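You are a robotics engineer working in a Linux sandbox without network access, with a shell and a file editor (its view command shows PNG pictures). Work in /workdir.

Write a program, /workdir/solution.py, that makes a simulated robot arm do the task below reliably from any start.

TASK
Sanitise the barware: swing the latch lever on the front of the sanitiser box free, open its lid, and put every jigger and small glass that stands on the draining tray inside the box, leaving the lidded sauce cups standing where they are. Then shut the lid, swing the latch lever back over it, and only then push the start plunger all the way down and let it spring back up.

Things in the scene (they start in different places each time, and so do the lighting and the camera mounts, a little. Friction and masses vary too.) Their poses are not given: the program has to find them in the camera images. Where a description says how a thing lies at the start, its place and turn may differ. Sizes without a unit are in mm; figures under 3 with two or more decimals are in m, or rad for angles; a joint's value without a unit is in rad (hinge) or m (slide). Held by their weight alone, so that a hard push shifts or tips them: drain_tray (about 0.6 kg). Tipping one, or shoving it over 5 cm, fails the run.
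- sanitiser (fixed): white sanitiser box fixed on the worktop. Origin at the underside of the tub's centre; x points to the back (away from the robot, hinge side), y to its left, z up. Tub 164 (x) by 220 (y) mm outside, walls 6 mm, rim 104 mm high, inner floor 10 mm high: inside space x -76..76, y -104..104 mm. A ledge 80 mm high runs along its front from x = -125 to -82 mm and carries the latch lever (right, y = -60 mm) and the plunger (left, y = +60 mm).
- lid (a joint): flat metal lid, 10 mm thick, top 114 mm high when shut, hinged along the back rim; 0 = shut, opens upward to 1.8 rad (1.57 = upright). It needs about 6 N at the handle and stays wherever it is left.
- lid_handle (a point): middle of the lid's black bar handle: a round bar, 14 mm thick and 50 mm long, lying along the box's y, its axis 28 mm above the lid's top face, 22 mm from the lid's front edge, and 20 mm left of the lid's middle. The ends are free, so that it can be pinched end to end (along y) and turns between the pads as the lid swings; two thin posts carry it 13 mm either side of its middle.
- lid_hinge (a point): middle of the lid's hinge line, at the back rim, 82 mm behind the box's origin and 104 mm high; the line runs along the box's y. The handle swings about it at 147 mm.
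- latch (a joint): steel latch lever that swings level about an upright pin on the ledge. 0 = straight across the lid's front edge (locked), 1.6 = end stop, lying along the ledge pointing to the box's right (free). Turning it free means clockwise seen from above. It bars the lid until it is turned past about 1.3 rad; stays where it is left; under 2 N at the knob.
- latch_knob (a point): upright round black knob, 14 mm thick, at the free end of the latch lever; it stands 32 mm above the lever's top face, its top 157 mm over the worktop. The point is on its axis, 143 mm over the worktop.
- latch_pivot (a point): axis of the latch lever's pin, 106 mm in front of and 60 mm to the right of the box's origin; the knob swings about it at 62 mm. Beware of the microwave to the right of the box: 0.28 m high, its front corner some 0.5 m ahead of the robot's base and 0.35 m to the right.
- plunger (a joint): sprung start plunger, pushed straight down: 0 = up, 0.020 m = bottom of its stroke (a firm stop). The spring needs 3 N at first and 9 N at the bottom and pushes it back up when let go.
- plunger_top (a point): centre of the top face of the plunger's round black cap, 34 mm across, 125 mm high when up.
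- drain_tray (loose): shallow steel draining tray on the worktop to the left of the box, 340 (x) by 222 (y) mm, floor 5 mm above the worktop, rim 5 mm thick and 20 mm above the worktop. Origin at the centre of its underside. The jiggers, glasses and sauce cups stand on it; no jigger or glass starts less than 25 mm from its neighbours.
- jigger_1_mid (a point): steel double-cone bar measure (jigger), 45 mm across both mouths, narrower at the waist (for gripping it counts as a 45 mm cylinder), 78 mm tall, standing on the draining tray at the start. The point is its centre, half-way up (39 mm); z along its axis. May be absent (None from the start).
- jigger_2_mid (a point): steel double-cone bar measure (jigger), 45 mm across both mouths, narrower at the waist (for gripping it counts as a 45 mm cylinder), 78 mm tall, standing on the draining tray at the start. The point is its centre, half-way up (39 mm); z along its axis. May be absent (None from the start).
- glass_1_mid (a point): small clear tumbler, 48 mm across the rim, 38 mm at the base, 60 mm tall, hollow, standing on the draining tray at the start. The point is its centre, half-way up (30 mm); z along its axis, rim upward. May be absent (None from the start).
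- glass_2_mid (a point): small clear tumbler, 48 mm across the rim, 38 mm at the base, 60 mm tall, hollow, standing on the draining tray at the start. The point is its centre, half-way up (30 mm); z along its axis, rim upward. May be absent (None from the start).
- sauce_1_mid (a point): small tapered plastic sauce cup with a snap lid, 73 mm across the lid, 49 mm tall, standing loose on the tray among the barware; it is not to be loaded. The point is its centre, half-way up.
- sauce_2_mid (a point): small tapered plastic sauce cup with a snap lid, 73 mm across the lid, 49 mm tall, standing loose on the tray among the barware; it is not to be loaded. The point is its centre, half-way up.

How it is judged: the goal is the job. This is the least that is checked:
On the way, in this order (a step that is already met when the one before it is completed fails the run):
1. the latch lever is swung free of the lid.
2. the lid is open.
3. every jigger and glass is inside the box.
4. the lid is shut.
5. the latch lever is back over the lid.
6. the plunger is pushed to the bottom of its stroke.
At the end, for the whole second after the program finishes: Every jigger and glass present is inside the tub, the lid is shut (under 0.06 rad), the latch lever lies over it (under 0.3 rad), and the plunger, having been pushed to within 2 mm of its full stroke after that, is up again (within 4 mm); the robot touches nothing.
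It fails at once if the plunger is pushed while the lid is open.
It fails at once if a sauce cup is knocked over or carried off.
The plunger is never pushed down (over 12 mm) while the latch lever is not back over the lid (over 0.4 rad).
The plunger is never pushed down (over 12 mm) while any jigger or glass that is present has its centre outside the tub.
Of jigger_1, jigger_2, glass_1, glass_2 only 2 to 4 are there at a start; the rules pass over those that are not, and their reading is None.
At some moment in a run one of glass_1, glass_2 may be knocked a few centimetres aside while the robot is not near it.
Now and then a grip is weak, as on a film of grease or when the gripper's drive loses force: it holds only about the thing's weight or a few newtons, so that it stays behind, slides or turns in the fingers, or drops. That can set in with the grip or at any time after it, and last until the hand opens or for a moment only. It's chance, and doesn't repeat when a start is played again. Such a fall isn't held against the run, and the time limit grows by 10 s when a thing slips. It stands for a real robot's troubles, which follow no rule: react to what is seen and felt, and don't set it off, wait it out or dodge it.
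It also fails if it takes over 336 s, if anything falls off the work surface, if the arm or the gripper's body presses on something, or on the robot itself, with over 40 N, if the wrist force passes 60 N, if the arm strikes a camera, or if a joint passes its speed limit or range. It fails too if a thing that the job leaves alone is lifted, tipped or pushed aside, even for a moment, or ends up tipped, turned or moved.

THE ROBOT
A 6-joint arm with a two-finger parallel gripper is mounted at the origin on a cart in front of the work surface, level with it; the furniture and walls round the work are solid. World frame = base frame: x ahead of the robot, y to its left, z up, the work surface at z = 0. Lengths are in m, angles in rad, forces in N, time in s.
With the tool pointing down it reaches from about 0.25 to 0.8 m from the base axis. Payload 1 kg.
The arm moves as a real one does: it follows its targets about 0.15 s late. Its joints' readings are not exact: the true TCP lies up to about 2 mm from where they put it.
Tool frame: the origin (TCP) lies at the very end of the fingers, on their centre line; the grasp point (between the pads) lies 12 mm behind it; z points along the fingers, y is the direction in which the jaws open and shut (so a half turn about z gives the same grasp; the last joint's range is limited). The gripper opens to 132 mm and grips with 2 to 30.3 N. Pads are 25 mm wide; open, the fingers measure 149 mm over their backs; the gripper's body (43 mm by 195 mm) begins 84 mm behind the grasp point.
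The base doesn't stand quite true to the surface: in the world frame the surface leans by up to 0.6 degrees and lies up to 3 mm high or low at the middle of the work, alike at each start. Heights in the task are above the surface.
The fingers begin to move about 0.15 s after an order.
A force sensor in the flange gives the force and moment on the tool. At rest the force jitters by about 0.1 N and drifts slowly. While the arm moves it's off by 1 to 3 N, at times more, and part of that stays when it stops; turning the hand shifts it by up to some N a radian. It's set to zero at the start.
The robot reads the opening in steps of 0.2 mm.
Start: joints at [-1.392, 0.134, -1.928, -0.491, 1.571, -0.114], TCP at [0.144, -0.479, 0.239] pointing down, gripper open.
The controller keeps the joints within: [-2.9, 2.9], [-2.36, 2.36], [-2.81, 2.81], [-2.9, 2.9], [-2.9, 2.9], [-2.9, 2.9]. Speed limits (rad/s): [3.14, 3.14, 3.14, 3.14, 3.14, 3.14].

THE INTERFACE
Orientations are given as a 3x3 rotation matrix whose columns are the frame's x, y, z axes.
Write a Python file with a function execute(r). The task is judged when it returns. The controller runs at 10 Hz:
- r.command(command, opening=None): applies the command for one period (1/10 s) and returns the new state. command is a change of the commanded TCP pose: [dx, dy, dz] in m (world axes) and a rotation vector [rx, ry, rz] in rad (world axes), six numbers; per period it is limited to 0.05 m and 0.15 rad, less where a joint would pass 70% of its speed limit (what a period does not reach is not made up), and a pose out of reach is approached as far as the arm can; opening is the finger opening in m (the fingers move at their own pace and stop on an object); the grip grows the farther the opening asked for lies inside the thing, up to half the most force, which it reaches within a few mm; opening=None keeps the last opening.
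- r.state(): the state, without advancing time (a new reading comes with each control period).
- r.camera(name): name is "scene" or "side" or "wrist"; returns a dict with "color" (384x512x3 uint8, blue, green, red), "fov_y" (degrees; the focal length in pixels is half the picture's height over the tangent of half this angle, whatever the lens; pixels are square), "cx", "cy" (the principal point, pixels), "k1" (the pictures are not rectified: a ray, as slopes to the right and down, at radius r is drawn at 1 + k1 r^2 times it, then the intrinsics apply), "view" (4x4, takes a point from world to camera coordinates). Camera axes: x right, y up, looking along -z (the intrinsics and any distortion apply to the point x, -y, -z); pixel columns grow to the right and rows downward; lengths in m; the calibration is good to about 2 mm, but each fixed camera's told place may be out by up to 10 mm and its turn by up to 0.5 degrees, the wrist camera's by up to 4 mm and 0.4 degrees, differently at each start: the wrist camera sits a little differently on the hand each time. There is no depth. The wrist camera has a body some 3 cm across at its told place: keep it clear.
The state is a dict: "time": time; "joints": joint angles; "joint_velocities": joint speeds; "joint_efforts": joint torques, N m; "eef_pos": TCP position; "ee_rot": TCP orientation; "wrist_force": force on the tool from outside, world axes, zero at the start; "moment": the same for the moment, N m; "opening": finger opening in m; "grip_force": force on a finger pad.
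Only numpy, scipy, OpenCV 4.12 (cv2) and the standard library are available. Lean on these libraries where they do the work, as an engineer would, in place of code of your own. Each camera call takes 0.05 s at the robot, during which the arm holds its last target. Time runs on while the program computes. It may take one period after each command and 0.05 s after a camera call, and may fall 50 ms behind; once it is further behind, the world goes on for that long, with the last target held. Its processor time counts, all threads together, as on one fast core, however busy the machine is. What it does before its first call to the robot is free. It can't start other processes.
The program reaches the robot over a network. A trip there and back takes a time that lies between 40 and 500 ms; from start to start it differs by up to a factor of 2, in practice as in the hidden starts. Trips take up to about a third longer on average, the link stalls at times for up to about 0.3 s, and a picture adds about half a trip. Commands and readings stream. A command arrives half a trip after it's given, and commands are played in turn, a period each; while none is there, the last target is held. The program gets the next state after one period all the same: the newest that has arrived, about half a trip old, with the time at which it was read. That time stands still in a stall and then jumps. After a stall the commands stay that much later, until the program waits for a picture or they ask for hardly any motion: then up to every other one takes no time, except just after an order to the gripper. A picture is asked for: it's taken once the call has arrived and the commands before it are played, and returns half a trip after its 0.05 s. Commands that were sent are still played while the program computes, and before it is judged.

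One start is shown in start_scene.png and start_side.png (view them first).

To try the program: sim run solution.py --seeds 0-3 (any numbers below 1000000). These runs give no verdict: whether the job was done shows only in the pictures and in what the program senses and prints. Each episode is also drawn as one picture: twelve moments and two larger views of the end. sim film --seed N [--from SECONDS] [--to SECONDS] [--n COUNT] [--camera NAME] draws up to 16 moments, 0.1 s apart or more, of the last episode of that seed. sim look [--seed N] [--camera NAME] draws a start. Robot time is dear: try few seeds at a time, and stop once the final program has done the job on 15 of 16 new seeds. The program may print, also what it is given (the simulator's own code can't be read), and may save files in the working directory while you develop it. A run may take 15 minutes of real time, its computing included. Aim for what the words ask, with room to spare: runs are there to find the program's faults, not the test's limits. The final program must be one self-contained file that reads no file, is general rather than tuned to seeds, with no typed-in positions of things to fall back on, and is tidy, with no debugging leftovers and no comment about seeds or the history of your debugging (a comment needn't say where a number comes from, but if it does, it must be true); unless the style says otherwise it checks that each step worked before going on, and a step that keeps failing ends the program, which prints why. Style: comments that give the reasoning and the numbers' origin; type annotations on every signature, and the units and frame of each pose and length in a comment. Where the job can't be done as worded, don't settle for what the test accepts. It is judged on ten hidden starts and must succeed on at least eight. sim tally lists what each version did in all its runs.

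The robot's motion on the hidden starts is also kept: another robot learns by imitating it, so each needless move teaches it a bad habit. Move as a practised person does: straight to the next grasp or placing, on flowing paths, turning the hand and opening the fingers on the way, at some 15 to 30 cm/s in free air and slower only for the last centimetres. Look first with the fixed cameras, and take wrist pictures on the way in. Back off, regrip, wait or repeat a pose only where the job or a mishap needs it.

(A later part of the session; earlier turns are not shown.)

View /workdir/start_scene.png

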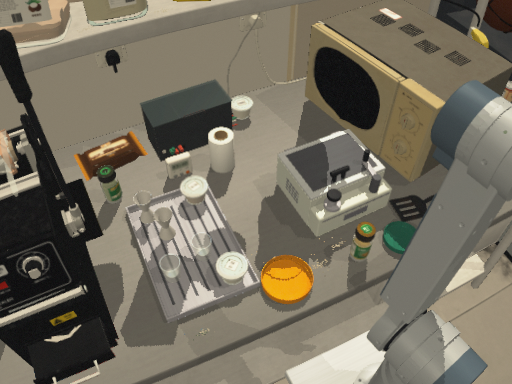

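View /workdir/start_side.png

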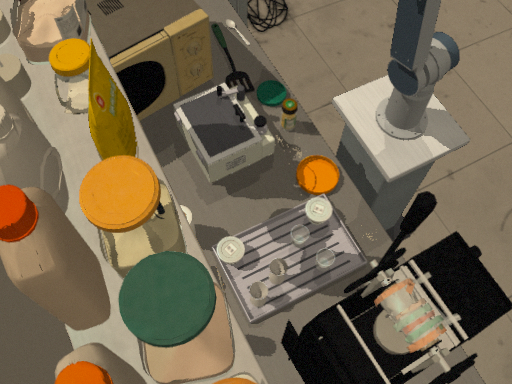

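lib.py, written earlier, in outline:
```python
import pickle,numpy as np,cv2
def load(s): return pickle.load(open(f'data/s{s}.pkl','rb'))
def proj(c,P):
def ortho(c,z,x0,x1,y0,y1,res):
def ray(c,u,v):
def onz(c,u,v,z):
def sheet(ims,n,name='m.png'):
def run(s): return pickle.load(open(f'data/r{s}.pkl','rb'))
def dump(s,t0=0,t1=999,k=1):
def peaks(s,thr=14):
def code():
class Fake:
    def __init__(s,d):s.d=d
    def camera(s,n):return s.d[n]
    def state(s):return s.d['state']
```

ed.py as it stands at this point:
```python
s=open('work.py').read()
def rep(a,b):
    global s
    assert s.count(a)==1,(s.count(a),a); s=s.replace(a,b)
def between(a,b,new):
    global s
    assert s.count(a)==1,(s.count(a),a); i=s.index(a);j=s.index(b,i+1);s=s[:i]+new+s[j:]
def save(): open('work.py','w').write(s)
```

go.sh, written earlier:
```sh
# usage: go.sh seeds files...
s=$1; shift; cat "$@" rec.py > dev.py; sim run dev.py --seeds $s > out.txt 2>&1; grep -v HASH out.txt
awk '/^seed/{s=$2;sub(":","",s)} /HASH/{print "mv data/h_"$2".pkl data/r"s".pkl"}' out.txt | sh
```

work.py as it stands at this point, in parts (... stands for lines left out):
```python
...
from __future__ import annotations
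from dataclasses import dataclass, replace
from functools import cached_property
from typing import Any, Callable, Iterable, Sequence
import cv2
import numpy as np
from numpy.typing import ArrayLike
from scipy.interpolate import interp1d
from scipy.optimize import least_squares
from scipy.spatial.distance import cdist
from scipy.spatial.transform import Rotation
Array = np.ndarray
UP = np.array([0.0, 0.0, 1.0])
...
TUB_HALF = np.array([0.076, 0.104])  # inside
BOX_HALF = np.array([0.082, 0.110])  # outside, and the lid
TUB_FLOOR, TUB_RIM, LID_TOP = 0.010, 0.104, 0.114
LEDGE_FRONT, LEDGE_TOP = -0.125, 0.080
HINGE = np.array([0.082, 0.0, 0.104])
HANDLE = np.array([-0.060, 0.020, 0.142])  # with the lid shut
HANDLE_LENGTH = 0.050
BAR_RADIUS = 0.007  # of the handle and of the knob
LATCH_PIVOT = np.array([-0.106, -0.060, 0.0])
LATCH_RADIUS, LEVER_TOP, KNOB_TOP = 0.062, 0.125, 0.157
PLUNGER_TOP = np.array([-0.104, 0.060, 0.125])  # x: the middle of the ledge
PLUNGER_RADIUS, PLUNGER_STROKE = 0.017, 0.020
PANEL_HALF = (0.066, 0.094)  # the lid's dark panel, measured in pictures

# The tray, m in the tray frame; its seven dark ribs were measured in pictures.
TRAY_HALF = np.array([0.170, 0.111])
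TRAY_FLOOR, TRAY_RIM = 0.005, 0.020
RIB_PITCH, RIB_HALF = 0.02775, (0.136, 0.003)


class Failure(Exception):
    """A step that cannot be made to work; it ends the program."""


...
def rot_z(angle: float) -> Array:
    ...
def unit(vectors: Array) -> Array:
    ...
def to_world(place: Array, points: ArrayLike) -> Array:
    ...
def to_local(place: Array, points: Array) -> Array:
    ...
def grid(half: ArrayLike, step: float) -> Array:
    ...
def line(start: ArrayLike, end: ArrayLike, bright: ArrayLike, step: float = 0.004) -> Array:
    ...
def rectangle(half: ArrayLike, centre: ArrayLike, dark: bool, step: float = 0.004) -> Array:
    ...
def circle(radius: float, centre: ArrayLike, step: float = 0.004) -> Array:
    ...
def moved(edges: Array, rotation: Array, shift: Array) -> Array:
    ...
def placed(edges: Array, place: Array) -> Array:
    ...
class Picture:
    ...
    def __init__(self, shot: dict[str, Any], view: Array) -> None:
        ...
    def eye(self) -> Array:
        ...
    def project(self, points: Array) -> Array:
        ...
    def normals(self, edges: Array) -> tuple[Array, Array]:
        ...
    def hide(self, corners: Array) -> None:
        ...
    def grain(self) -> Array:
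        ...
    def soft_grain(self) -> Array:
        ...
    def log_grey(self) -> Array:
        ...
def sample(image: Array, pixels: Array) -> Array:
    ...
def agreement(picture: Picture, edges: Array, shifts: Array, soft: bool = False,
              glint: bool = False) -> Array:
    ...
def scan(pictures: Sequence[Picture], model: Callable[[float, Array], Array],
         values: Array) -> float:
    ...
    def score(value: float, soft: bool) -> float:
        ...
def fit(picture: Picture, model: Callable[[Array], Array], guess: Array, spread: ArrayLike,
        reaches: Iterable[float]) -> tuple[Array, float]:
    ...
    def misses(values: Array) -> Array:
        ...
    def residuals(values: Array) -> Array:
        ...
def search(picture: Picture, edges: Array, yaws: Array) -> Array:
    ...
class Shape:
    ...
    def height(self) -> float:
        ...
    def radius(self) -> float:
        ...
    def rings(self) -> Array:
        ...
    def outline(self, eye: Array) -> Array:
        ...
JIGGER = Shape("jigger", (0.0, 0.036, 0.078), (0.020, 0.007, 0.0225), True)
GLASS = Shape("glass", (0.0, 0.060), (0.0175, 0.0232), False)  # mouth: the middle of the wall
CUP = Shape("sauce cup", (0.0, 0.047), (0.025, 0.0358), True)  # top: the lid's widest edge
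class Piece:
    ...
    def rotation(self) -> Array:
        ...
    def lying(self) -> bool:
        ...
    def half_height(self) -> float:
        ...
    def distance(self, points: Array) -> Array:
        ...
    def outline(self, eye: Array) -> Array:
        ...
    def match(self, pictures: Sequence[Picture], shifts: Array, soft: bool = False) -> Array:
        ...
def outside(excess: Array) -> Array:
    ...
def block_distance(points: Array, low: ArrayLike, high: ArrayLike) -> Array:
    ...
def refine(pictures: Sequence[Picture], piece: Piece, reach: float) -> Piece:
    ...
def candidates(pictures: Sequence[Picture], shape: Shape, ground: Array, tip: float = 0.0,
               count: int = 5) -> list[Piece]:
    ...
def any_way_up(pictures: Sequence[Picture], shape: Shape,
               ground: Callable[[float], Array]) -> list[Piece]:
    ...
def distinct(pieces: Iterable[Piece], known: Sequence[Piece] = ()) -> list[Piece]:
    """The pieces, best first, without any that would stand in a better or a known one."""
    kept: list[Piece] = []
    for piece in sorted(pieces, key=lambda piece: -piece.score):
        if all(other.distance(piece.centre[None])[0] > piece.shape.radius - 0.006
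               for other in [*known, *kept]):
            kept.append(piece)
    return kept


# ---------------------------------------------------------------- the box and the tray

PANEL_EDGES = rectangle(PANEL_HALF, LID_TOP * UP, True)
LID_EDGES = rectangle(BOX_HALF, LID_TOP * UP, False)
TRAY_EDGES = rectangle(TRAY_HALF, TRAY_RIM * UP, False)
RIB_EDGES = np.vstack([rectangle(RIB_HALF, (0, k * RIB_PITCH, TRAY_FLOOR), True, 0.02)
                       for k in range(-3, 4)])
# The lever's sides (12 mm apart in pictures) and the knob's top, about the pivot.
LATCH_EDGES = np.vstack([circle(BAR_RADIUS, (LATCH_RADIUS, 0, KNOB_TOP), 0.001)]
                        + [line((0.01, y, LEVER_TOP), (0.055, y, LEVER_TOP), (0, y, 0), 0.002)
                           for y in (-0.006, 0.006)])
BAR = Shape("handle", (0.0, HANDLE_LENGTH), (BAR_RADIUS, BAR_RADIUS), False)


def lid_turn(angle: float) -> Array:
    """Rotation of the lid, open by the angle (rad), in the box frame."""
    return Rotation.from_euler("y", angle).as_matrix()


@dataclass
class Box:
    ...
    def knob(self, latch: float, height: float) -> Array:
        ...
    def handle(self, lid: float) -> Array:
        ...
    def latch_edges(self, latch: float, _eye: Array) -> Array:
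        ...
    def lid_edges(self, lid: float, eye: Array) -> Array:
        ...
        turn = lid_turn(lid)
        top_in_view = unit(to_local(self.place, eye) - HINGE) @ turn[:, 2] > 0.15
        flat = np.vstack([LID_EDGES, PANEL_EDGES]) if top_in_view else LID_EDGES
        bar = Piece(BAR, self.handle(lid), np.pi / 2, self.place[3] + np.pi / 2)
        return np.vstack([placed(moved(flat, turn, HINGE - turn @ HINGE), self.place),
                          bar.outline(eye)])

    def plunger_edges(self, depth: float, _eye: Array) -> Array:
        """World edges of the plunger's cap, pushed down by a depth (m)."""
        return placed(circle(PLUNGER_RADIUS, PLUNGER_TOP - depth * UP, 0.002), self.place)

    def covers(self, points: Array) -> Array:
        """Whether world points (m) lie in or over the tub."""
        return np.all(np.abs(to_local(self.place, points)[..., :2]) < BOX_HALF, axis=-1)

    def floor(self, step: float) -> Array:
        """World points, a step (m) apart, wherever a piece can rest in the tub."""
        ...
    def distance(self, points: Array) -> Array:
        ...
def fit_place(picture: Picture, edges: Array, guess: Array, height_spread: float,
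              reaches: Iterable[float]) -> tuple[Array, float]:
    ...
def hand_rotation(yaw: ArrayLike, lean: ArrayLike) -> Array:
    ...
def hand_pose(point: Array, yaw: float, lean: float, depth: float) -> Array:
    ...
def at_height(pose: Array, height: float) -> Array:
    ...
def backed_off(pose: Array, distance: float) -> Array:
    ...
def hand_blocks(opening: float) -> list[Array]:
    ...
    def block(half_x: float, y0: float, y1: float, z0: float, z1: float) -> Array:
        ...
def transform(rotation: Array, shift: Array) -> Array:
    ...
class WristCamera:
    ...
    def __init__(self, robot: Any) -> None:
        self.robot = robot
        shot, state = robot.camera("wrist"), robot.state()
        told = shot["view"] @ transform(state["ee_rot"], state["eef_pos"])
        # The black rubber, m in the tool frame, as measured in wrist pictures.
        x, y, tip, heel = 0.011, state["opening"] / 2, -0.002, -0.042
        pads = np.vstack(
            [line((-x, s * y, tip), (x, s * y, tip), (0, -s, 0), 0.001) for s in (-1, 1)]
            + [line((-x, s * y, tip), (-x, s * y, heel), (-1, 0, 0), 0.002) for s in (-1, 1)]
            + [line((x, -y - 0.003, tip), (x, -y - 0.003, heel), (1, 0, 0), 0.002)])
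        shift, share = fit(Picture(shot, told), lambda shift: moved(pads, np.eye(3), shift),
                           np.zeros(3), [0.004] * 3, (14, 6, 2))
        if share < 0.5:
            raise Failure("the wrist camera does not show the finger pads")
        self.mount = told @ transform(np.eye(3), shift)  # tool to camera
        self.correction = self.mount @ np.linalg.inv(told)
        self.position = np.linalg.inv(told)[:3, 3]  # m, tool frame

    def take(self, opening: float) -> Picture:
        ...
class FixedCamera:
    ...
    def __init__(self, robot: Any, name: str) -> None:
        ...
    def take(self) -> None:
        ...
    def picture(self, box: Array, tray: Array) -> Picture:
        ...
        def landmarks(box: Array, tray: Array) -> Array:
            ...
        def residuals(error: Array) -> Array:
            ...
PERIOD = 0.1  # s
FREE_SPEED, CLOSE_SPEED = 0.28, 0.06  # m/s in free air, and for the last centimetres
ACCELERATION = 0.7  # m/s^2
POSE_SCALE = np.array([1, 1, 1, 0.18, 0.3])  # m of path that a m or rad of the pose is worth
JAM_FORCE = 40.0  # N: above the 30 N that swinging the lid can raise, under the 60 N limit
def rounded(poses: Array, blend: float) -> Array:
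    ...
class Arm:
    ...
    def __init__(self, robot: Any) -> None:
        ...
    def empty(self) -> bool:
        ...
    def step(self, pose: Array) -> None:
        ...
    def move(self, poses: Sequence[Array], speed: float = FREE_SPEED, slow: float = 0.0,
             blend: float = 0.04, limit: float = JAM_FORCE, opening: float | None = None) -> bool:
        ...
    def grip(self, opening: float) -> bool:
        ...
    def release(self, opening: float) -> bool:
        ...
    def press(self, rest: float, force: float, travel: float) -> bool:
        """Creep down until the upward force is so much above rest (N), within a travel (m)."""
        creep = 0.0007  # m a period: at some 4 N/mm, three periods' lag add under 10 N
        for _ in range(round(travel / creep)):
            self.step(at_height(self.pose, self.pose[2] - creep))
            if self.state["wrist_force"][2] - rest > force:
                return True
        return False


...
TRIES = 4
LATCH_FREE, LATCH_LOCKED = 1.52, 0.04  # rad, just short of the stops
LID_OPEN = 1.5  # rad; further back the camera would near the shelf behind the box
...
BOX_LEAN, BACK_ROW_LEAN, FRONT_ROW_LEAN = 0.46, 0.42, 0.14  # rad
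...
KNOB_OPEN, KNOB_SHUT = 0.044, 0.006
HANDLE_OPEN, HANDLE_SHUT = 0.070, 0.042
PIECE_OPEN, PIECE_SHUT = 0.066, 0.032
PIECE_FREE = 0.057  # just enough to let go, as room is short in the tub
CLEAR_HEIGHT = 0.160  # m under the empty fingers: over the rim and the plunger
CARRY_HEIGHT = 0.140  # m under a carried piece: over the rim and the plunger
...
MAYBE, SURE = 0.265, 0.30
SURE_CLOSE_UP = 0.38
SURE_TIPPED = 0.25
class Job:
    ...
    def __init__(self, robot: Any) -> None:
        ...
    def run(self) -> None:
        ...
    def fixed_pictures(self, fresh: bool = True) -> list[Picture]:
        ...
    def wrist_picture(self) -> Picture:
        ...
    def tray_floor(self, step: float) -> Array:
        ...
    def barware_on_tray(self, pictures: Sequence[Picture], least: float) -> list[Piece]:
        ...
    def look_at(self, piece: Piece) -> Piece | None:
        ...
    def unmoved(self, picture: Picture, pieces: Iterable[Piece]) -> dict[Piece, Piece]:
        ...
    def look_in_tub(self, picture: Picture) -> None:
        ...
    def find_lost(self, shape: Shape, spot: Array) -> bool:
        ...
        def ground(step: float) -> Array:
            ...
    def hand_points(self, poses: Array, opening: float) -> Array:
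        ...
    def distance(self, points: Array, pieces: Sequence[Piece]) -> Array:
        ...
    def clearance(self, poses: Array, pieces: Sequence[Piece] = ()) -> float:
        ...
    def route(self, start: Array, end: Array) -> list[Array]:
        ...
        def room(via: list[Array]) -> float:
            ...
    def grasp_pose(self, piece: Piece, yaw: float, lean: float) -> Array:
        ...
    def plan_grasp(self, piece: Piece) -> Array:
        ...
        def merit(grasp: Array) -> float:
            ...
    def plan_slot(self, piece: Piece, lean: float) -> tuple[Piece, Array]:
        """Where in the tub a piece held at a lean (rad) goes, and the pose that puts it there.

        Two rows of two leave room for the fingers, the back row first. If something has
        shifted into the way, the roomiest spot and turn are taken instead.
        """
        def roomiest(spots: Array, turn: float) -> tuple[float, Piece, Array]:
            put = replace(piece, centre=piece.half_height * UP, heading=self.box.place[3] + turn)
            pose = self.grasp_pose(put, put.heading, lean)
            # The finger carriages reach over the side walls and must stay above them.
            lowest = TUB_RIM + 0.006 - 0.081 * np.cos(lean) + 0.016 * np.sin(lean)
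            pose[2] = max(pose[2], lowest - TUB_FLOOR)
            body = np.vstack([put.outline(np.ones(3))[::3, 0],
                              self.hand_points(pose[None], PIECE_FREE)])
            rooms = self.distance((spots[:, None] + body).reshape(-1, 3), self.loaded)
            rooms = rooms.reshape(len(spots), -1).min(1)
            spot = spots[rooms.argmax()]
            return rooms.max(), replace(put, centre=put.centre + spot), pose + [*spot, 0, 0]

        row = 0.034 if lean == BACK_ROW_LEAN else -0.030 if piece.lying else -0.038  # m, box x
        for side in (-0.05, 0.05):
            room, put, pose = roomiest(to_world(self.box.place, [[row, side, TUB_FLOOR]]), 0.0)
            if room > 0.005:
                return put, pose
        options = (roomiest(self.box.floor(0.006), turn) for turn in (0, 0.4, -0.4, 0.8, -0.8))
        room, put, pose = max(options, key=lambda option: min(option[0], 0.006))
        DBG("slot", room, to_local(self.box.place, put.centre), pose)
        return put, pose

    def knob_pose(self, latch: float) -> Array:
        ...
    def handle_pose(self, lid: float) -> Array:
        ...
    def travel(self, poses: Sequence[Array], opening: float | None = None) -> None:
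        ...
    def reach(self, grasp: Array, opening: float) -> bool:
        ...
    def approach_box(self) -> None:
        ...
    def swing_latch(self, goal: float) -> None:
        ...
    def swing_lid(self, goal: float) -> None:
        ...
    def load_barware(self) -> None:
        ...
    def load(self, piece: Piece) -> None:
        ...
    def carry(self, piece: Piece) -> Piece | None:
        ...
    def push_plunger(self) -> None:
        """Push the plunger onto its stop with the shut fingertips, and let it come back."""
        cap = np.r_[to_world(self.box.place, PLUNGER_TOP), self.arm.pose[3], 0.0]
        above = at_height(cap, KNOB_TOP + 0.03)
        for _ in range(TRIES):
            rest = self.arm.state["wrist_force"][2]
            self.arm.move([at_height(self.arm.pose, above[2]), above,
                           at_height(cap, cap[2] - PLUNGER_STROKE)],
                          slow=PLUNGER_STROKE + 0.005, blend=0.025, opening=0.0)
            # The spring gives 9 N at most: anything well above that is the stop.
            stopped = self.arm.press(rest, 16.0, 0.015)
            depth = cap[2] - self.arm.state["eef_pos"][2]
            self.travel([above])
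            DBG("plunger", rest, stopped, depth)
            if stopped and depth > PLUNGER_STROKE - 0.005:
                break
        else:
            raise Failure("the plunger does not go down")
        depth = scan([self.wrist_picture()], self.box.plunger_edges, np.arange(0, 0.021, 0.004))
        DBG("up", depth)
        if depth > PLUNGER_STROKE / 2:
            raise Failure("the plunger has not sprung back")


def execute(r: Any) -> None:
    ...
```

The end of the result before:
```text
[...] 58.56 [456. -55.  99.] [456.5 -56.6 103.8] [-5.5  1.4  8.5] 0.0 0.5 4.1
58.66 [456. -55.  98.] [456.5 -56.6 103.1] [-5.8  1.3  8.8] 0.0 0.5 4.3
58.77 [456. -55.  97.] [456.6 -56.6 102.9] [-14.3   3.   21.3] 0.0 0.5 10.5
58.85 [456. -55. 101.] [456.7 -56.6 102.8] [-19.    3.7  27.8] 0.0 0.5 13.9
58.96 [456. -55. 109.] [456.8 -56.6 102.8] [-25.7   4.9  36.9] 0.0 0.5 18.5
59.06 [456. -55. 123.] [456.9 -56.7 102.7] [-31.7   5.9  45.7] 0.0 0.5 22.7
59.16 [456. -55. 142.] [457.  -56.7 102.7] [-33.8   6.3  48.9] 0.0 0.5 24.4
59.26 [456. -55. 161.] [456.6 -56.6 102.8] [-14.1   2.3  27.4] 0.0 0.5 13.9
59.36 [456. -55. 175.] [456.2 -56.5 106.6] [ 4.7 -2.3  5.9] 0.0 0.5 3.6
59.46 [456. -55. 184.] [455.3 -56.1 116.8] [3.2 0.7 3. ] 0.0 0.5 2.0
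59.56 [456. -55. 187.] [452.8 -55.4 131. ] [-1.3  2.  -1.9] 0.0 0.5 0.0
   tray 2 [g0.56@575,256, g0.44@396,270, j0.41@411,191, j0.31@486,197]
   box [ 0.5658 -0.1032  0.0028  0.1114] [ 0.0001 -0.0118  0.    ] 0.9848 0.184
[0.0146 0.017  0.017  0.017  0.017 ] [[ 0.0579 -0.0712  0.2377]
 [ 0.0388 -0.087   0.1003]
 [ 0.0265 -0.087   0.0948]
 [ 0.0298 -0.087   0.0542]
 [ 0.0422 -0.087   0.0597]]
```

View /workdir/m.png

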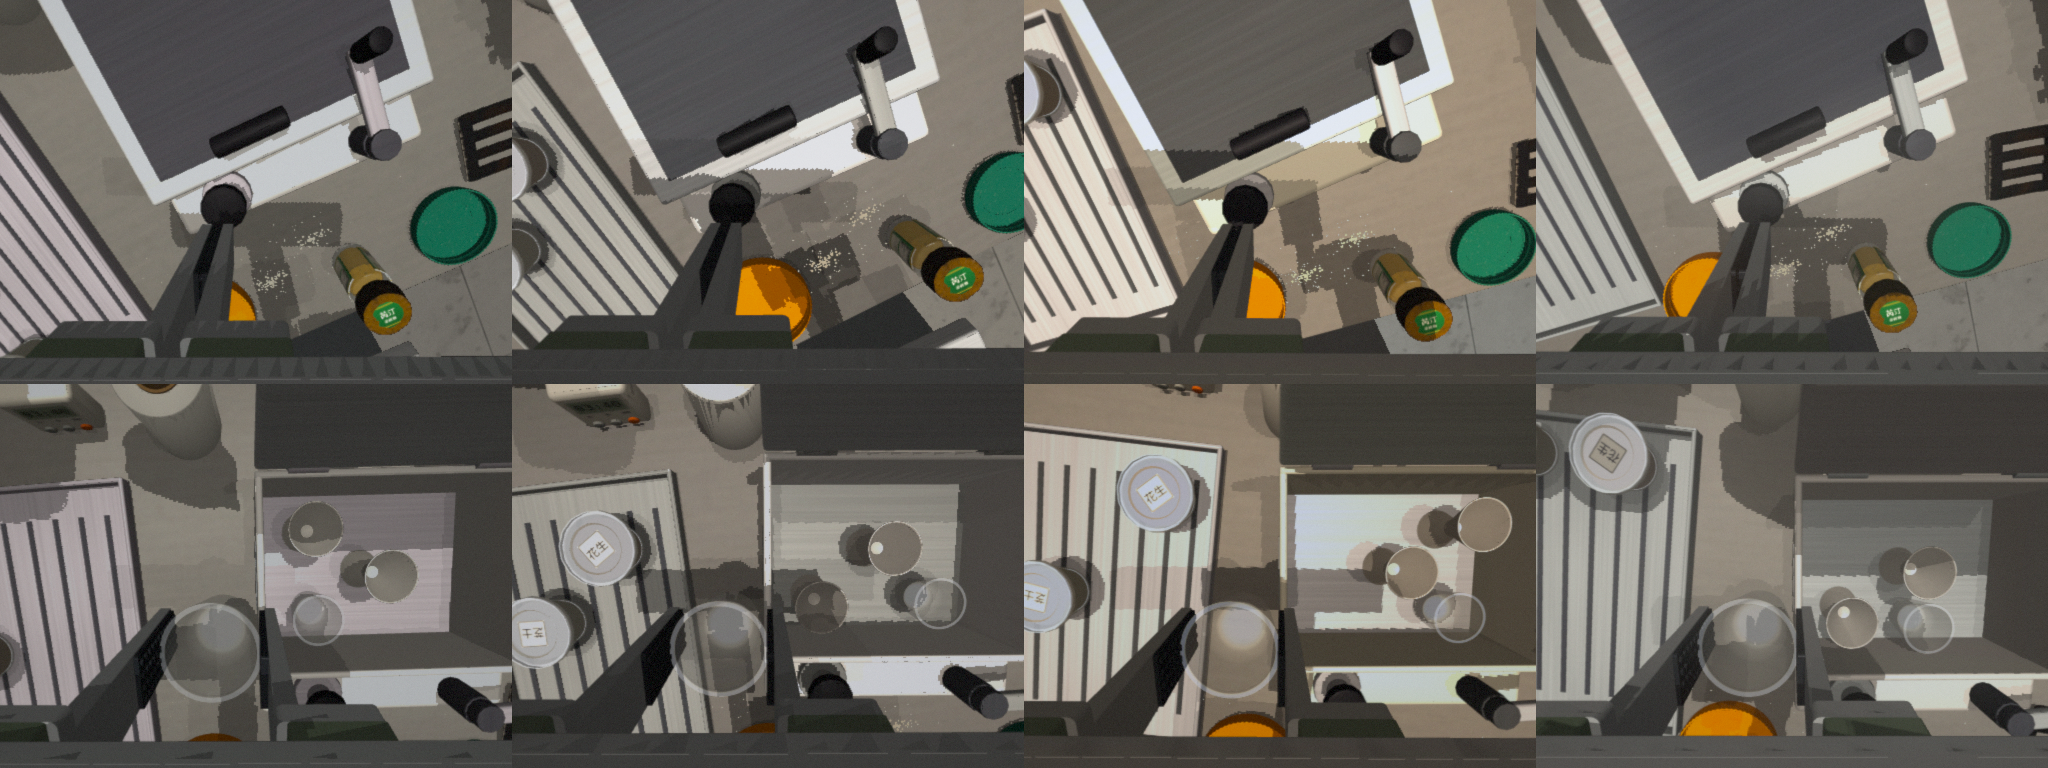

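```bash
cd /workdir; cat > t7.py <<'E'
from lib import *
from scipy.optimize import least_squares
from scipy.spatial.transform import Rotation as Ro
m=code();m.DBG=lambda*a:0
def obs(pic,E,loc):
    uv,n=pic.normals(E);o=np.arange(-2.5,2.6,.125);a=uv[:,None]+o[:,None]*n[:,None];g=m.sample(pic.grey,a);c=(m.sample(pic.clear,a)>.99).all(1);r=g[:,8:]-g[:,:-8];k=r.argmax(1);ok=c&(r.max(1)>4)&(abs(o[k+4])<1.2)
    return loc[ok],(uv+o[k+4,None]*n)[ok],n[ok]
S=[5,6,7,8,9];O=[];x0=[]
for i,s in enumerate(S):
    j,f,P=job(m,s);w=j.wrist;told=np.linalg.inv(w.correction)@w.mount
    x,y,tip,heel=.011,.0659,-.002,-.042
    pads=np.vstack([m.line((-x,q*y,tip),(x,q*y,tip),(0,-q,0),.001) for q in(-1,1)]+[m.line((-x,q*y,tip),(-x,q*y,heel),(-1,0,0),.002) for q in(-1,1)]+[m.line((x,-y-.003,tip),(x,-y-.003,heel),(1,0,0),.002)])
    O.append((i,2,np.eye(4),told,*obs(m.Picture(P[2][1],w.mount),pads,pads)))
    for n,c,st,_ in P[3:]:
        if n!='wrist':continue
        f.d['wrist']=c;pic=w.take(st['opening']);T=np.linalg.inv(told)@c['view']
        for k,(E,g) in enumerate(((m.PANEL_EDGES,j.box.place),(m.RIB_EDGES,j.tray))):
            q,sh=m.fit_place(pic,E,g,.004,(6,2));o=obs(pic,m.placed(E,q),E)
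            if sh>(.85,.6)[k] and len(o[0])>60:O.append((i,k,T,told,*o));print(s,k,q,round(sh,2)) if k==0 else 0
    x0+=[*j.box.place,*j.tray,0,0,0,0,0,0]
c=P[2][1];F=pic.focal
def res(v):
    g=v[:12];out=[]
    for i,k,T,told,E,uv,n in O:
        p=v[12+14*i:26+14*i];X=E[:,0].copy()
        if k==0:X=m.to_world(p[:4],X+E[:,2]*[g[3],g[4],0])
        if k==1:X=m.to_world(p[4:8],X*[1+g[5],1+g[6],1]+E[:,2]*g[7])
        if k<2:X[:,2]+=g[9]*(X[:,0]-.55)+g[10]*(X[:,1]-(-.1,.23)[k])
        if k==2:X[:,2]+=g[8]
        V=m.transform(Ro.from_rotvec(p[11:14]).as_matrix(),p[8:11])@told@T;q=X@V[:3,:3].T+V[:3,3];xy=q[:,:2]/q[:,2:]*[-1,1]
        out.append((([c['cx']+g[1],c['cy']+g[2]]+F*(1+g[0])*xy*(1+g[11]*(xy**2).sum(1,keepdims=True))-uv)*n).sum(1))
    p=v[12:].reshape(-1,14);return np.r_[np.concatenate(out),p[:,8:11].ravel()/.003,p[:,11:].ravel()/.004]
r=least_squares(res,np.r_[np.zeros(12),x0],x_scale='jac',loss='soft_l1',f_scale=.5)
print(dict(zip('f cx cy px py ribx riby ribw padz tx ty k1'.split(),r.x[:12].round(4).tolist())));print(r.x[12:].reshape(-1,14),r.fun.std())
dump(9,5,7)
E
python3 t7.py
```

```text
5 0 [ 0.6005 -0.0989  0.0031 -0.0899] 0.98
5 0 [ 0.6013 -0.0982  0.0018 -0.0896] 0.91
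5 0 [ 0.6014 -0.0982  0.0019 -0.09  ] 0.89
5 0 [ 0.6013 -0.0982  0.0019 -0.0892] 0.96
5 0 [ 0.6012 -0.0982  0.0019 -0.0887] 0.92
6 0 [ 0.576  -0.1187  0.0029 -0.05  ] 0.98
6 0 [ 0.5775 -0.1183  0.0013 -0.0494] 0.88
7 0 [ 0.5734 -0.0742  0.0021 -0.1074] 0.99
7 0 [ 0.5753 -0.0739  0.0016 -0.1072] 0.89
8 0 [ 0.5834 -0.0625  0.0027  0.1122] 0.98
8 0 [ 0.584  -0.0619  0.0019  0.1104] 0.9
9 0 [ 0.5658 -0.1032  0.0029  0.1109] 0.99
{'f': 0.0014, 'cx': 0.1472, 'cy': 1.0166, 'px': 0.0007, 'py': 0.0005, 'ribx': -0.006, 'riby': 0.0086, 'ribw': 0.0, 'padz': -0.0011, 'tx': 0.0069, 'ty': 0.0041, 'k1': -0.0002}
[[ 0.6012 -0.0984  0.0011 -0.0859  0.5194  0.2305  0.0011 -0.0008 -0.0002  0.005  -0.0016  0.0006  0.0001 -0.0006]
 [ 0.5769 -0.1189  0.0012 -0.0495  0.5193  0.2306  0.0013  0.0004  0.0002  0.0011  0.0019 -0.0012  0.0018  0.0034]
 [ 0.5751 -0.0742  0.0012 -0.1086  0.5197  0.2309  0.0011  0.002  -0.0029  0.0021 -0.0001 -0.0047 -0.0033  0.0041]
 [ 0.5841 -0.0618  0.0011  0.1157  0.5198  0.231   0.0007 -0.0006 -0.0029  0.0008 -0.0002 -0.001  -0.0022 -0.0018]
 [ 0.566  -0.1023  0.0013  0.1132  0.5197  0.2314  0.0009  0.0004 -0.      0.001   0.0004  0.004  -0.0025  0.0012]] 0.3116727358440524
5.09 [ 534. -181.  140.] [ 533.7 -181.7  141.2] [-0.7  2.4  0.5] 0.006 38.8 0.0
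5.18 [ 534. -181.  140.] [ 533.8 -181.9  141.3] [-1.1  2.5  0.6] 0.006 19.8 0.0
5.28 [ 534. -181.  140.] [ 534.  -181.9  141.5] [ 0.2  3.8 -1. ] 0.006 13.7 15.1
5.38 [ 534. -183.  140.] [ 534.  -181.9  141.4] [ 0.5  3.5 -0.1] 0.006 13.7 15.1
5.48 [ 533. -186.  140.] [ 534.  -181.9  141.4] [0.1 3.8 1. ] 0.006 13.5 15.1
5.58 [ 532. -192.  140.] [ 533.8 -183.6  141.5] [ 2.   4.8 -0.7] 0.006 13.5 15.1
5.67 [ 530. -197.  140.] [ 533.2 -186.6  141.5] [ 4.   5.7 -1.5] 0.006 13.5 15.1
5.79 [ 528. -202.  140.] [ 531.9 -193.   141.4] [ 3.3  5.4 -1.5] 0.006 13.5 15.1
5.87 [ 525. -208.  140.] [ 530.6 -196.9  141.3] [ 1.7  6.2 -0.1] 0.006 13.7 15.1
5.98 [ 522. -212.  140.] [ 528.2 -203.2  140.9] [-3.2  7.5  5.6] 0.006 13.7 15.1
6.08 [ 519. -217.  140.] [ 525.8 -208.6  140.4] [-10.2  10.1  14.1] 0.006 13.7 15.2
6.18 [ 515. -221.  140.] [ 522.8 -213.3  140.2] [-13.5  12.7  15.9] 0.006 13.7 15.2
6.28 [ 511. -225.  140.] [ 519.5 -217.6  140.1] [-13.8  13.5  17. ] 0.006 13.7 15.2
6.38 [ 507. -229.  140.] [ 516.  -221.5  139.9] [-13.9  14.8  16.9] 0.006 13.7 15.2
6.48 [ 502. -232.  140.] [ 512.2 -225.1  139.9] [-12.1  15.7  17.7] 0.006 13.7 15.2
6.58 [ 497. -234.  140.] [ 508.4 -228.3  139.8] [-12.   17.1  16.8] 0.006 13.7 15.2
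6.67 [ 492. -237.  140.] [ 504.6 -231.   139.8] [-10.7  17.4  17.1] 0.006 13.7 15.2
6.78 [ 486. -239.  140.] [ 499.8 -233.8  139.7] [-9.  16.8 16.3] 0.006 13.7 15.2
6.88 [ 481. -240.  140.] [ 495.1 -236.1  139.8] [-7.4 15.3 15.5] 0.006 13.7 15.2
6.97 [ 477. -241.  140.] [ 490.7 -237.8  139.9] [-5.6 12.  13.8] 0.006 13.7 15.2
```

```bash
cd /workdir; python3 - <<'E'
from ed import *
rep("(0.066, 0.094)","(0.067, 0.095)");rep("0.02775, (0.136, 0.003)","0.028, (0.135, 0.003)");rep("-0.002, -0.042","-0.003, -0.043")
rep("row = 0.034 if lean == BACK_ROW_LEAN else -0.030 if piece.lying else -0.038  # m, box x","front = -0.030 if piece.lying else -0.038  # m, box x\n        row = 0.034 if np.isclose(lean, BACK_ROW_LEAN) else front")
rep("creep = 0.0007  # m a period: at some 4 N/mm, three periods' lag add under 10 N","creep = 0.0004  # m a period: against a stop each mm adds up to 14 N, and readings lag")
rep("self.arm.press(rest, 16.0, 0.015)","self.arm.press(rest, 12.0, 0.012)")
rep("at_height(cap, cap[2] - PLUNGER_STROKE)],","at_height(cap, cap[2] - PLUNGER_STROKE - give)],")
rep("        above = at_height(cap, KNOB_TOP + 0.03)\n","        above = at_height(cap, KNOB_TOP + 0.03)\n        give = 0.003  # m; the arm yields about 4 mm to the spring's full force\n")
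rep("slow=PLUNGER_STROKE + 0.005","slow=PLUNGER_STROKE + 0.008")
between("    def plunger_edges","    def covers",'''    def plunger_edges(self, depth: float, eye: Array) -> Array:
        """World edges of the plunger's cap, a depth (m) down, seen from an eye (m, world)."""
        middle = PLUNGER_TOP - (depth + CAP.height / 2) * UP
        return Piece(CAP, to_world(self.place, middle)).outline(eye)

''')
rep('''BAR_RADIUS, BAR_RADIUS), False)\n''','''BAR_RADIUS, BAR_RADIUS), False)\nCAP = Shape("plunger cap", (0.0, 0.012), (PLUNGER_RADIUS, PLUNGER_RADIUS), True)\n''')
save()
from lib import *
m=code();m.DBG=lambda*a:0
for s in(6,7,8,9):
    j,f,P=job(m,s);f.d['wrist']=P[-1][1];o=[]
    for h in(.008,.01,.012,.014):
        m.CAP=m.Shape('c',(0.,h),(.017,.017),True);o.append(m.scan([j.wrist.take(0)],j.box.plunger_edges,np.arange(0,.021,.004)))
    f.d['wrist']=P[-2][1]
    print(j.box.place,np.array(o),m.scan([j.wrist.take(.07)],j.box.lid_edges,np.arange(0,.2,.02)))
E
cat > drop.py <<'E'

_job=execute
class _Drop:
    def __init__(s,r):
        s.r=r;s.n=0;s.k={};s.state=r.state;s.last=None;s.rng=None;s.at=999
    def camera(s,n):
        c=s.r.camera(n)
        if s.rng is None:s.rng=np.random.default_rng(int(abs(c['view'][0,3])*1e7)+SALT)
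        return c
    def command(s,c,o=None):
        if o!=s.last:
            s.n=0;s.last=o;s.k[o]=k=s.k.get(o,0)+1;s.at=999
            if o in PLAN and k in PLAN[o][0]:s.at=s.rng.integers(*PLAN[o][1])
        s.n+=1
        if s.n==s.at:print('   FORCED DROP',o,s.n,s.r.state()['time'])
        if s.at<=s.n<s.at+PLAN.get(o,(0,0,0))[2]:o={.032:.056,.042:.056,.006:.05}[o]
        return s.r.command(c,o)
def execute(r):_job(_Drop(r))
E
echo "SALT=0;PLAN={.032:((1,3,5),(7,19),3),.042:((1,3),(10,20),5)}" > plan.py
time sh go.sh 10-13 work.py dbg.py plan.py drop.py | grep -v trayfit
```

```text
[ 0.5769 -0.1178  0.0002 -0.0481] [0.0104 0.0088 0.008  0.008 ] -0.02
[ 0.5744 -0.0733 -0.0004 -0.1069] [0.0152 0.0144 0.0088 0.0088] -0.016
[ 0.5841 -0.0613  0.0002  0.1132] [0.0096 0.008  0.0128 0.012 ] -0.016
[ 0.5665 -0.1023  0.0004  0.1127] [0.0096 0.0104 0.0088 0.0112] -0.02
seed 10: stopped at 66.98 s: the force at the wrist passed 60 N (66.98 s, 12.23 s of it while the program computed)
  peaks (forces smoothed over 0.04 s; joint_speed as a share of its limit): {'wrist_N': 83.46, 'joint_speed': 0.44}
  printed:
       tray 2 [g0.55@418,194, j0.42@545,239, j0.35@627,173]
       box [ 0.5674 -0.1618  0.0002 -0.1381] [-0.0011 -0.0088  0.    ] 0.9778 0.144
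       FORCED DROP 0.042 17 11.8417
    The lid did not follow; looking at it again.
       lid 0.676
       lid 1.5
       tray 1 [g0.71@547,233, g0.62@636,162]
       again [g0.11@420,184, j0.62@544,232, j0.56@627,164]
       load j0.62@544,232 [ 0.5518  0.2306  0.0547 -0.1381  0.42  ] 20.8
       FORCED DROP 0.032 13 23.6333
    A jigger slipped; looking for it.
       dropped [0.5731 0.0603 0.1914] [j0.43@565,159, j0.24@683,213/t1.6 h2.39, j0.22@559,250/t1.6 h0.06, j0.18@539,190/t3.1 h0.00, j0.18@736,103/t3.1 h0.00]
       tray 1 [g0.75@570,160, g0.66@644,170]
       again [j0.60@635,168, g0.01@427,192, j0.61@566,158]
       load j0.61@566,158 [ 0.5742  0.1572  0.0556 -0.1381  0.42  ] 30.4333
       tray 1 [g0.70@640,169]
       again [j0.67@636,167, g0.00@406,175]
       load j0.67@636,167 [ 0.6438  0.1661  0.0547 -0.1381  0.42  ] 37.8
       FORCED DROP 0.032 11 40.4083
    A jigger slipped; looking for it.
       dropped [0.6347 0.0525 0.1915] [j0.36@592,212/t1.6 h5.53, j0.23@682,221/t1.6 h2.18, j0.21@815,-2/t1.6 h2.39, j0.20@712,-133/t1.6 h-0.09, j0.19@522,120/t3.1 h0.00]
       tray 1 [g0.51@417,184, j0.27@570,253]
       again [g0.53@416,185, j0.54@592,212/t1.6 h5.50]
       load g0.53@416,185 [ 0.4238  0.1842  0.0367 -0.1381  0.42  ] 48.35
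       tray 1 []
       again [j0.52@592,210/t1.6 h5.50]
       load j0.52@592,210/t1.6 h5.50 [ 0.5933  0.2096  0.0185 -0.6354  0.14  ] 56.0833
       FORCED DROP 0.032 16 59.4
    A jigger slipped; looking for it.
       dropped [ 0.5683 -0.0039  0.1519] [j0.61@573,-21/t1.6 h2.73, j0.40@526,-89/t1.6 h1.40, j0.39@568,-94/t1.6 h1.37, j0.34@593,-169/t3.1 h0.00, j0.22@423,-175/t1.6 h2.09]
       tray 1 [g0.09@533,155, j0.07@669,160, j0.06@601,163]
       again [j0.70@574,-21/t1.6 h2.76]
       load j0.70@574,-21/t1.6 h2.76 [ 0.5751 -0.0218  0.0128 -0.2318  0.14  ] 65.8833
        ~~~~~~~~~^^^^^^^
      File "/workdir/dev.py", line 1119, in load
        if not self.arm.move([at_height(grasp, 0.11), grasp], slow=0.025, blend=0.03, limit=10):
               ~~~~~~~~~~~~~^^^^^^^^^^^^^^^^^^^^^^^^^^^^^^^^^^^^^^^^^^^^^^^^^^^^^^^^^^^^^^^^^^^
      File "/workdir/dev.py", line 718, in move
        self.step(pose)
        ~~~~~~~~~^^^^^^
      File "/workdir/dev.py", line 691, in step
        self.state = self.robot.command(np.r_[pose[:3] - self.pose[:3], turn], self.opening)
                     ~~~~~~~~~~~~~~~~~~^^^^^^^^^^^^^^^^^^^^^^^^^^^^^^^^^^^^^^^^^^^^^^^^^^^^^
      File "/workdir/dev.py", line 1217, in command
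        return s.r.command(c,o)
               ~~~~~~~~~~~^^^^^
      File "/workdir/dev.py", line 1226, in command
        st=s.r.command(c,opening);s.log.append((np.array(c),opening,st));return st
    Over: ended
    
seed 11: ran (69.54 s, 7.94 s of it while the program computed)
  peaks (forces smoothed over 0.04 s; joint_speed as a share of its limit): {'wrist_N': 34.65, 'joint_speed': 0.45}
  printed:
       tray 2 [g0.45@498,245, j0.34@590,233]
       box [ 0.5521 -0.1079 -0.0011 -0.1881] [-0.0025  0.002   0.    ] 0.9774 0.056
       FORCED DROP 0.042 18 11.6833
    The lid did not follow; looking at it again.
       lid 0.796
       lid 1.5
       tray 1 [g0.59@496,245, g0.51@593,237]
       again [g0.61@496,246, j0.48@590,237]
       load j0.48@590,237 [ 0.5979  0.235   0.0547 -0.1881  0.42  ] 20.025
       FORCED DROP 0.032 8 22.4333
    A jigger slipped; looking for it.
       dropped [0.5997 0.1971 0.1903] [j0.49@592,227/t3.1 h0.00, j0.26@801,381/t1.6 h1.66, j0.25@491,82/t1.6 h1.54, j0.22@540,177/t3.1 h0.00, j0.21@553,244/t1.6 h-0.09]
       tray 1 [g0.69@496,246, g0.68@596,228]
       again [g0.72@496,246, j0.63@592,226/t3.1 h0.00]
       load j0.63@592,226/t3.1 h0.00 [ 0.6002  0.2245  0.0557 -0.1881  0.42  ] 28.775
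       tray 1 [g0.51@483,275]
       again [g0.08@500,244]
       load g0.51@483,275 [ 0.4909  0.2738  0.0378 -0.1881  0.42  ] 36.3833
       FORCED DROP 0.032 8 38.7
    A glass slipped; looking for it.
       dropped [0.5208 0.189  0.1732] [g0.47@479,274, g0.31@471,368/t1.6 h4.68, g0.31@516,371/t1.6 h4.77, g0.30@708,323/t3.1 h0.00, g0.28@414,91/t1.6 h1.69]
       tray 1 [g0.57@478,273]
       again [g0.59@478,273]
       load g0.59@478,273 [ 0.4863  0.272   0.0378 -0.1881  0.42  ] 45.15
       tray 2 []
       FORCED DROP 0.042 11 54.325
       lid 0.072
       lid 0.0
       plunger 1.1445 True 0.0208
       up 0.0128
    Stopped: the plunger has not sprung back.
seed 12: stopped at 64.08 s: the force at the wrist passed 60 N (64.08 s, 10.2 s of it while the program computed)
  peaks (forces smoothed over 0.04 s; joint_speed as a share of its limit): {'wrist_N': 62.38, 'joint_speed': 0.48}
  printed:
       tray 2 [j0.42@646,158, g0.41@398,185, j0.40@556,278, g0.32@487,204]
       box [ 0.5266 -0.0839  0.0003 -0.1303] [-0.0015  0.0014  0.    ] 0.9924 0.088
       FORCED DROP 0.042 13 11.1417
    The lid did not follow; looking at it again.
       lid 0.416
       lid 1.5
       tray 1 [g0.69@561,282, g0.67@655,152, g0.55@557,216]
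       again [j0.62@644,159, g0.00@386,176, j0.60@557,280, g0.10@479,214]
       load j0.60@557,280 [0.5626 0.2862 0.0547 0.8697 0.42  ] 19.9167
       FORCED DROP 0.032 11 22.975
    A jigger slipped; looking for it.
       dropped [0.5644 0.1801 0.1916] [j0.33@463,280/t1.6 h1.51, j0.27@570,85/t1.6 h1.57, j0.23@750,358]
       tray 1 [g0.58@648,160, g0.55@558,215]
       again [j0.56@645,159, g0.61@556,216, g0.00@386,176, j0.00@452,269/t1.6 h1.27]
       load j0.56@645,159 [ 0.6528  0.1582  0.0547 -0.1303  0.42  ] 29.2417
       tray 1 [g0.50@556,215, g0.43@397,186, g0.35@598,266]
       again [g0.54@557,215, g0.43@398,186, j0.34@461,282/t1.6 h1.42]
       load g0.43@398,186 [ 0.4062  0.185   0.0367 -0.1303  0.42  ] 36.3333
       FORCED DROP 0.032 7 38.825
    A glass slipped; looking for it.
       dropped [0.4204 0.1676 0.1618] [g0.43@399,185, g0.34@508,236/t1.6 h1.40, g0.32@595,290/t1.6 h1.51, g0.32@507,289/t1.6 h1.54, g0.31@492,96/t1.6 h1.48]
       tray 1 [g0.55@556,215, g0.45@398,184, g0.34@600,268]
       again [g0.59@557,215, j0.35@469,276/t1.6 h1.21, g0.44@399,184]
       load g0.44@399,184 [ 0.407   0.183   0.0378 -0.1303  0.42  ] 44.8167
       tray 1 [g0.50@558,215]
       again [g0.52@558,215, j0.36@470,273/t1.6 h1.21]
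       load g0.52@558,215 [ 0.5603  0.2149  0.0353 -0.1303  0.14  ] 51.65
       FORCED DROP 0.032 16 54.9333
       again [j0.59@553,-134, g0.48@568,-38]
    A glass slipped; looking for it.
       dropped [0.5239 0.0427 0.1715] [g0.48@484,-4/t1.6 h1.37, g0.46@511,75/t1.6 h3.87, g0.43@478,-134/t1.6 h-0.03, g0.34@346,-155/t1.6 h5.68, g0.26@502,237/t1.6 h1.34]
       tray 1 [j0.20@464,242]
       again [j0.38@461,274/t1.6 h1.42]
       load j0.38@461,274/t1.6 h1.42 [ 0.4612  0.2723  0.0167 -1.7208  0.14  ] 62.5333
        ~~~~~~~~~^^^^^^^
      File "/workdir/dev.py", line 1119, in load
        if not self.arm.move([at_height(grasp, 0.11), grasp], slow=0.025, blend=0.03, limit=10):
               ~~~~~~~~~~~~~^^^^^^^^^^^^^^^^^^^^^^^^^^^^^^^^^^^^^^^^^^^^^^^^^^^^^^^^^^^^^^^^^^^
      File "/workdir/dev.py", line 718, in move
        self.step(pose)
        ~~~~~~~~~^^^^^^
      File "/workdir/dev.py", line 691, in step
        self.state = self.robot.command(np.r_[pose[:3] - self.pose[:3], turn], self.opening)
                     ~~~~~~~~~~~~~~~~~~^^^^^^^^^^^^^^^^^^^^^^^^^^^^^^^^^^^^^^^^^^^^^^^^^^^^^
      File "/workdir/dev.py", line 1217, in command
        return s.r.command(c,o)
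               ~~~~~~~~~~~^^^^^
      File "/workdir/dev.py", line 1226, in command
        st=s.r.command(c,opening);s.log.append((np.array(c),opening,st));return st
    Over: ended
    
seed 13: ran (75.18 s, 8.43 s of it while the program computed)
  peaks (forces smoothed over 0.04 s; joint_speed as a share of its limit): {'wrist_N': 26.68, 'joint_speed': 0.48}
  printed:
       tray 2 [g0.50@619,169, g0.49@410,172, j0.43@413,263]
       box [ 0.5562 -0.0465  0.0001 -0.0961] [0.0047 0.0016 0.    ] 0.9848 0.032
       FORCED DROP 0.042 19 11.7417
    The lid did not follow; looking at it again.
       lid 0.868
       lid 1.5
       tray 1 [g0.57@423,264, g0.48@415,172, g0.48@625,169, j0.35@593,265]
       again [g0.48@626,169, g0.50@415,171, j0.52@419,262]
       load j0.52@419,262 [ 0.4275  0.2612  0.0547 -0.0961  0.42  ] 19.6417
       FORCED DROP 0.032 10 22.3667
    A jigger slipped; looking for it.
       dropped [0.4757 0.1616 0.1935] [j0.50@420,295/t1.6 h1.60, j0.37@520,-111/t1.6 h3.20, j0.35@510,11/t1.6 h4.62, j0.30@591,2/t1.6 h1.51, j0.27@410,55/t1.6 h1.37]
       tray 1 [g0.55@414,172, g0.34@624,169, j0.27@587,248, j0.23@435,281]
       again [g0.34@626,169, g0.58@415,172, j0.66@417,294/t1.6 h1.63]
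       load g0.58@415,172 [ 0.4228  0.1688  0.0367 -0.3961  0.42  ] 30.0083
       tray 1 [g0.62@624,169]
       again [j0.00@407,284/t1.6 h1.39, g0.68@624,169]
       load g0.68@624,169 [ 0.6314  0.1654  0.0367 -0.4961  0.42  ] 36.7417
       FORCED DROP 0.032 7 39.0
    A glass slipped; looking for it.
       tray 1 [g0.61@633,176]
       again [g0.66@633,176, j0.00@407,284/t1.6 h1.39]
       load g0.66@633,176 [ 0.6409  0.1755  0.0367 -0.0961  0.42  ] 40.9917
       again [g0.59@585,-99]
       tray 1 [j0.34@594,270]
       again [j0.54@419,296/t1.6 h1.60]
       load j0.54@419,296/t1.6 h1.60 [ 0.4193  0.2942  0.0182 -1.5408  0.14  ] 48.7417
       FORCED DROP 0.032 17 51.925
    A jigger slipped; looking for it.
       dropped [0.5298 0.105  0.1522] [j0.40@507,26/t1.6 h1.54, j0.39@552,16/t1.6 h1.48, j0.36@471,170/t1.6 h2.53, j0.29@574,-60/t3.1 h0.00, j0.28@579,279/t1.6 h3.02]
       tray 2 [j0.20@589,281]
       FORCED DROP 0.042 12 60.3417
       lid 0.072
       lid -0.004
       plunger -0.9197 True 0.0218
       up 0.0104
    Stopped: the plunger has not sprung back.
seed 10 drawn, picture: /workdir/pics/film_32_10.png
seed 11 drawn, picture: /workdir/pics/film_32_11.png
seed 12 drawn, picture: /workdir/pics/film_32_12.png
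seed 13 drawn, picture: /workdir/pics/film_32_13.png
4 run

real	2m11.066s
user	0m0.074s
sys	0m0.021s
```

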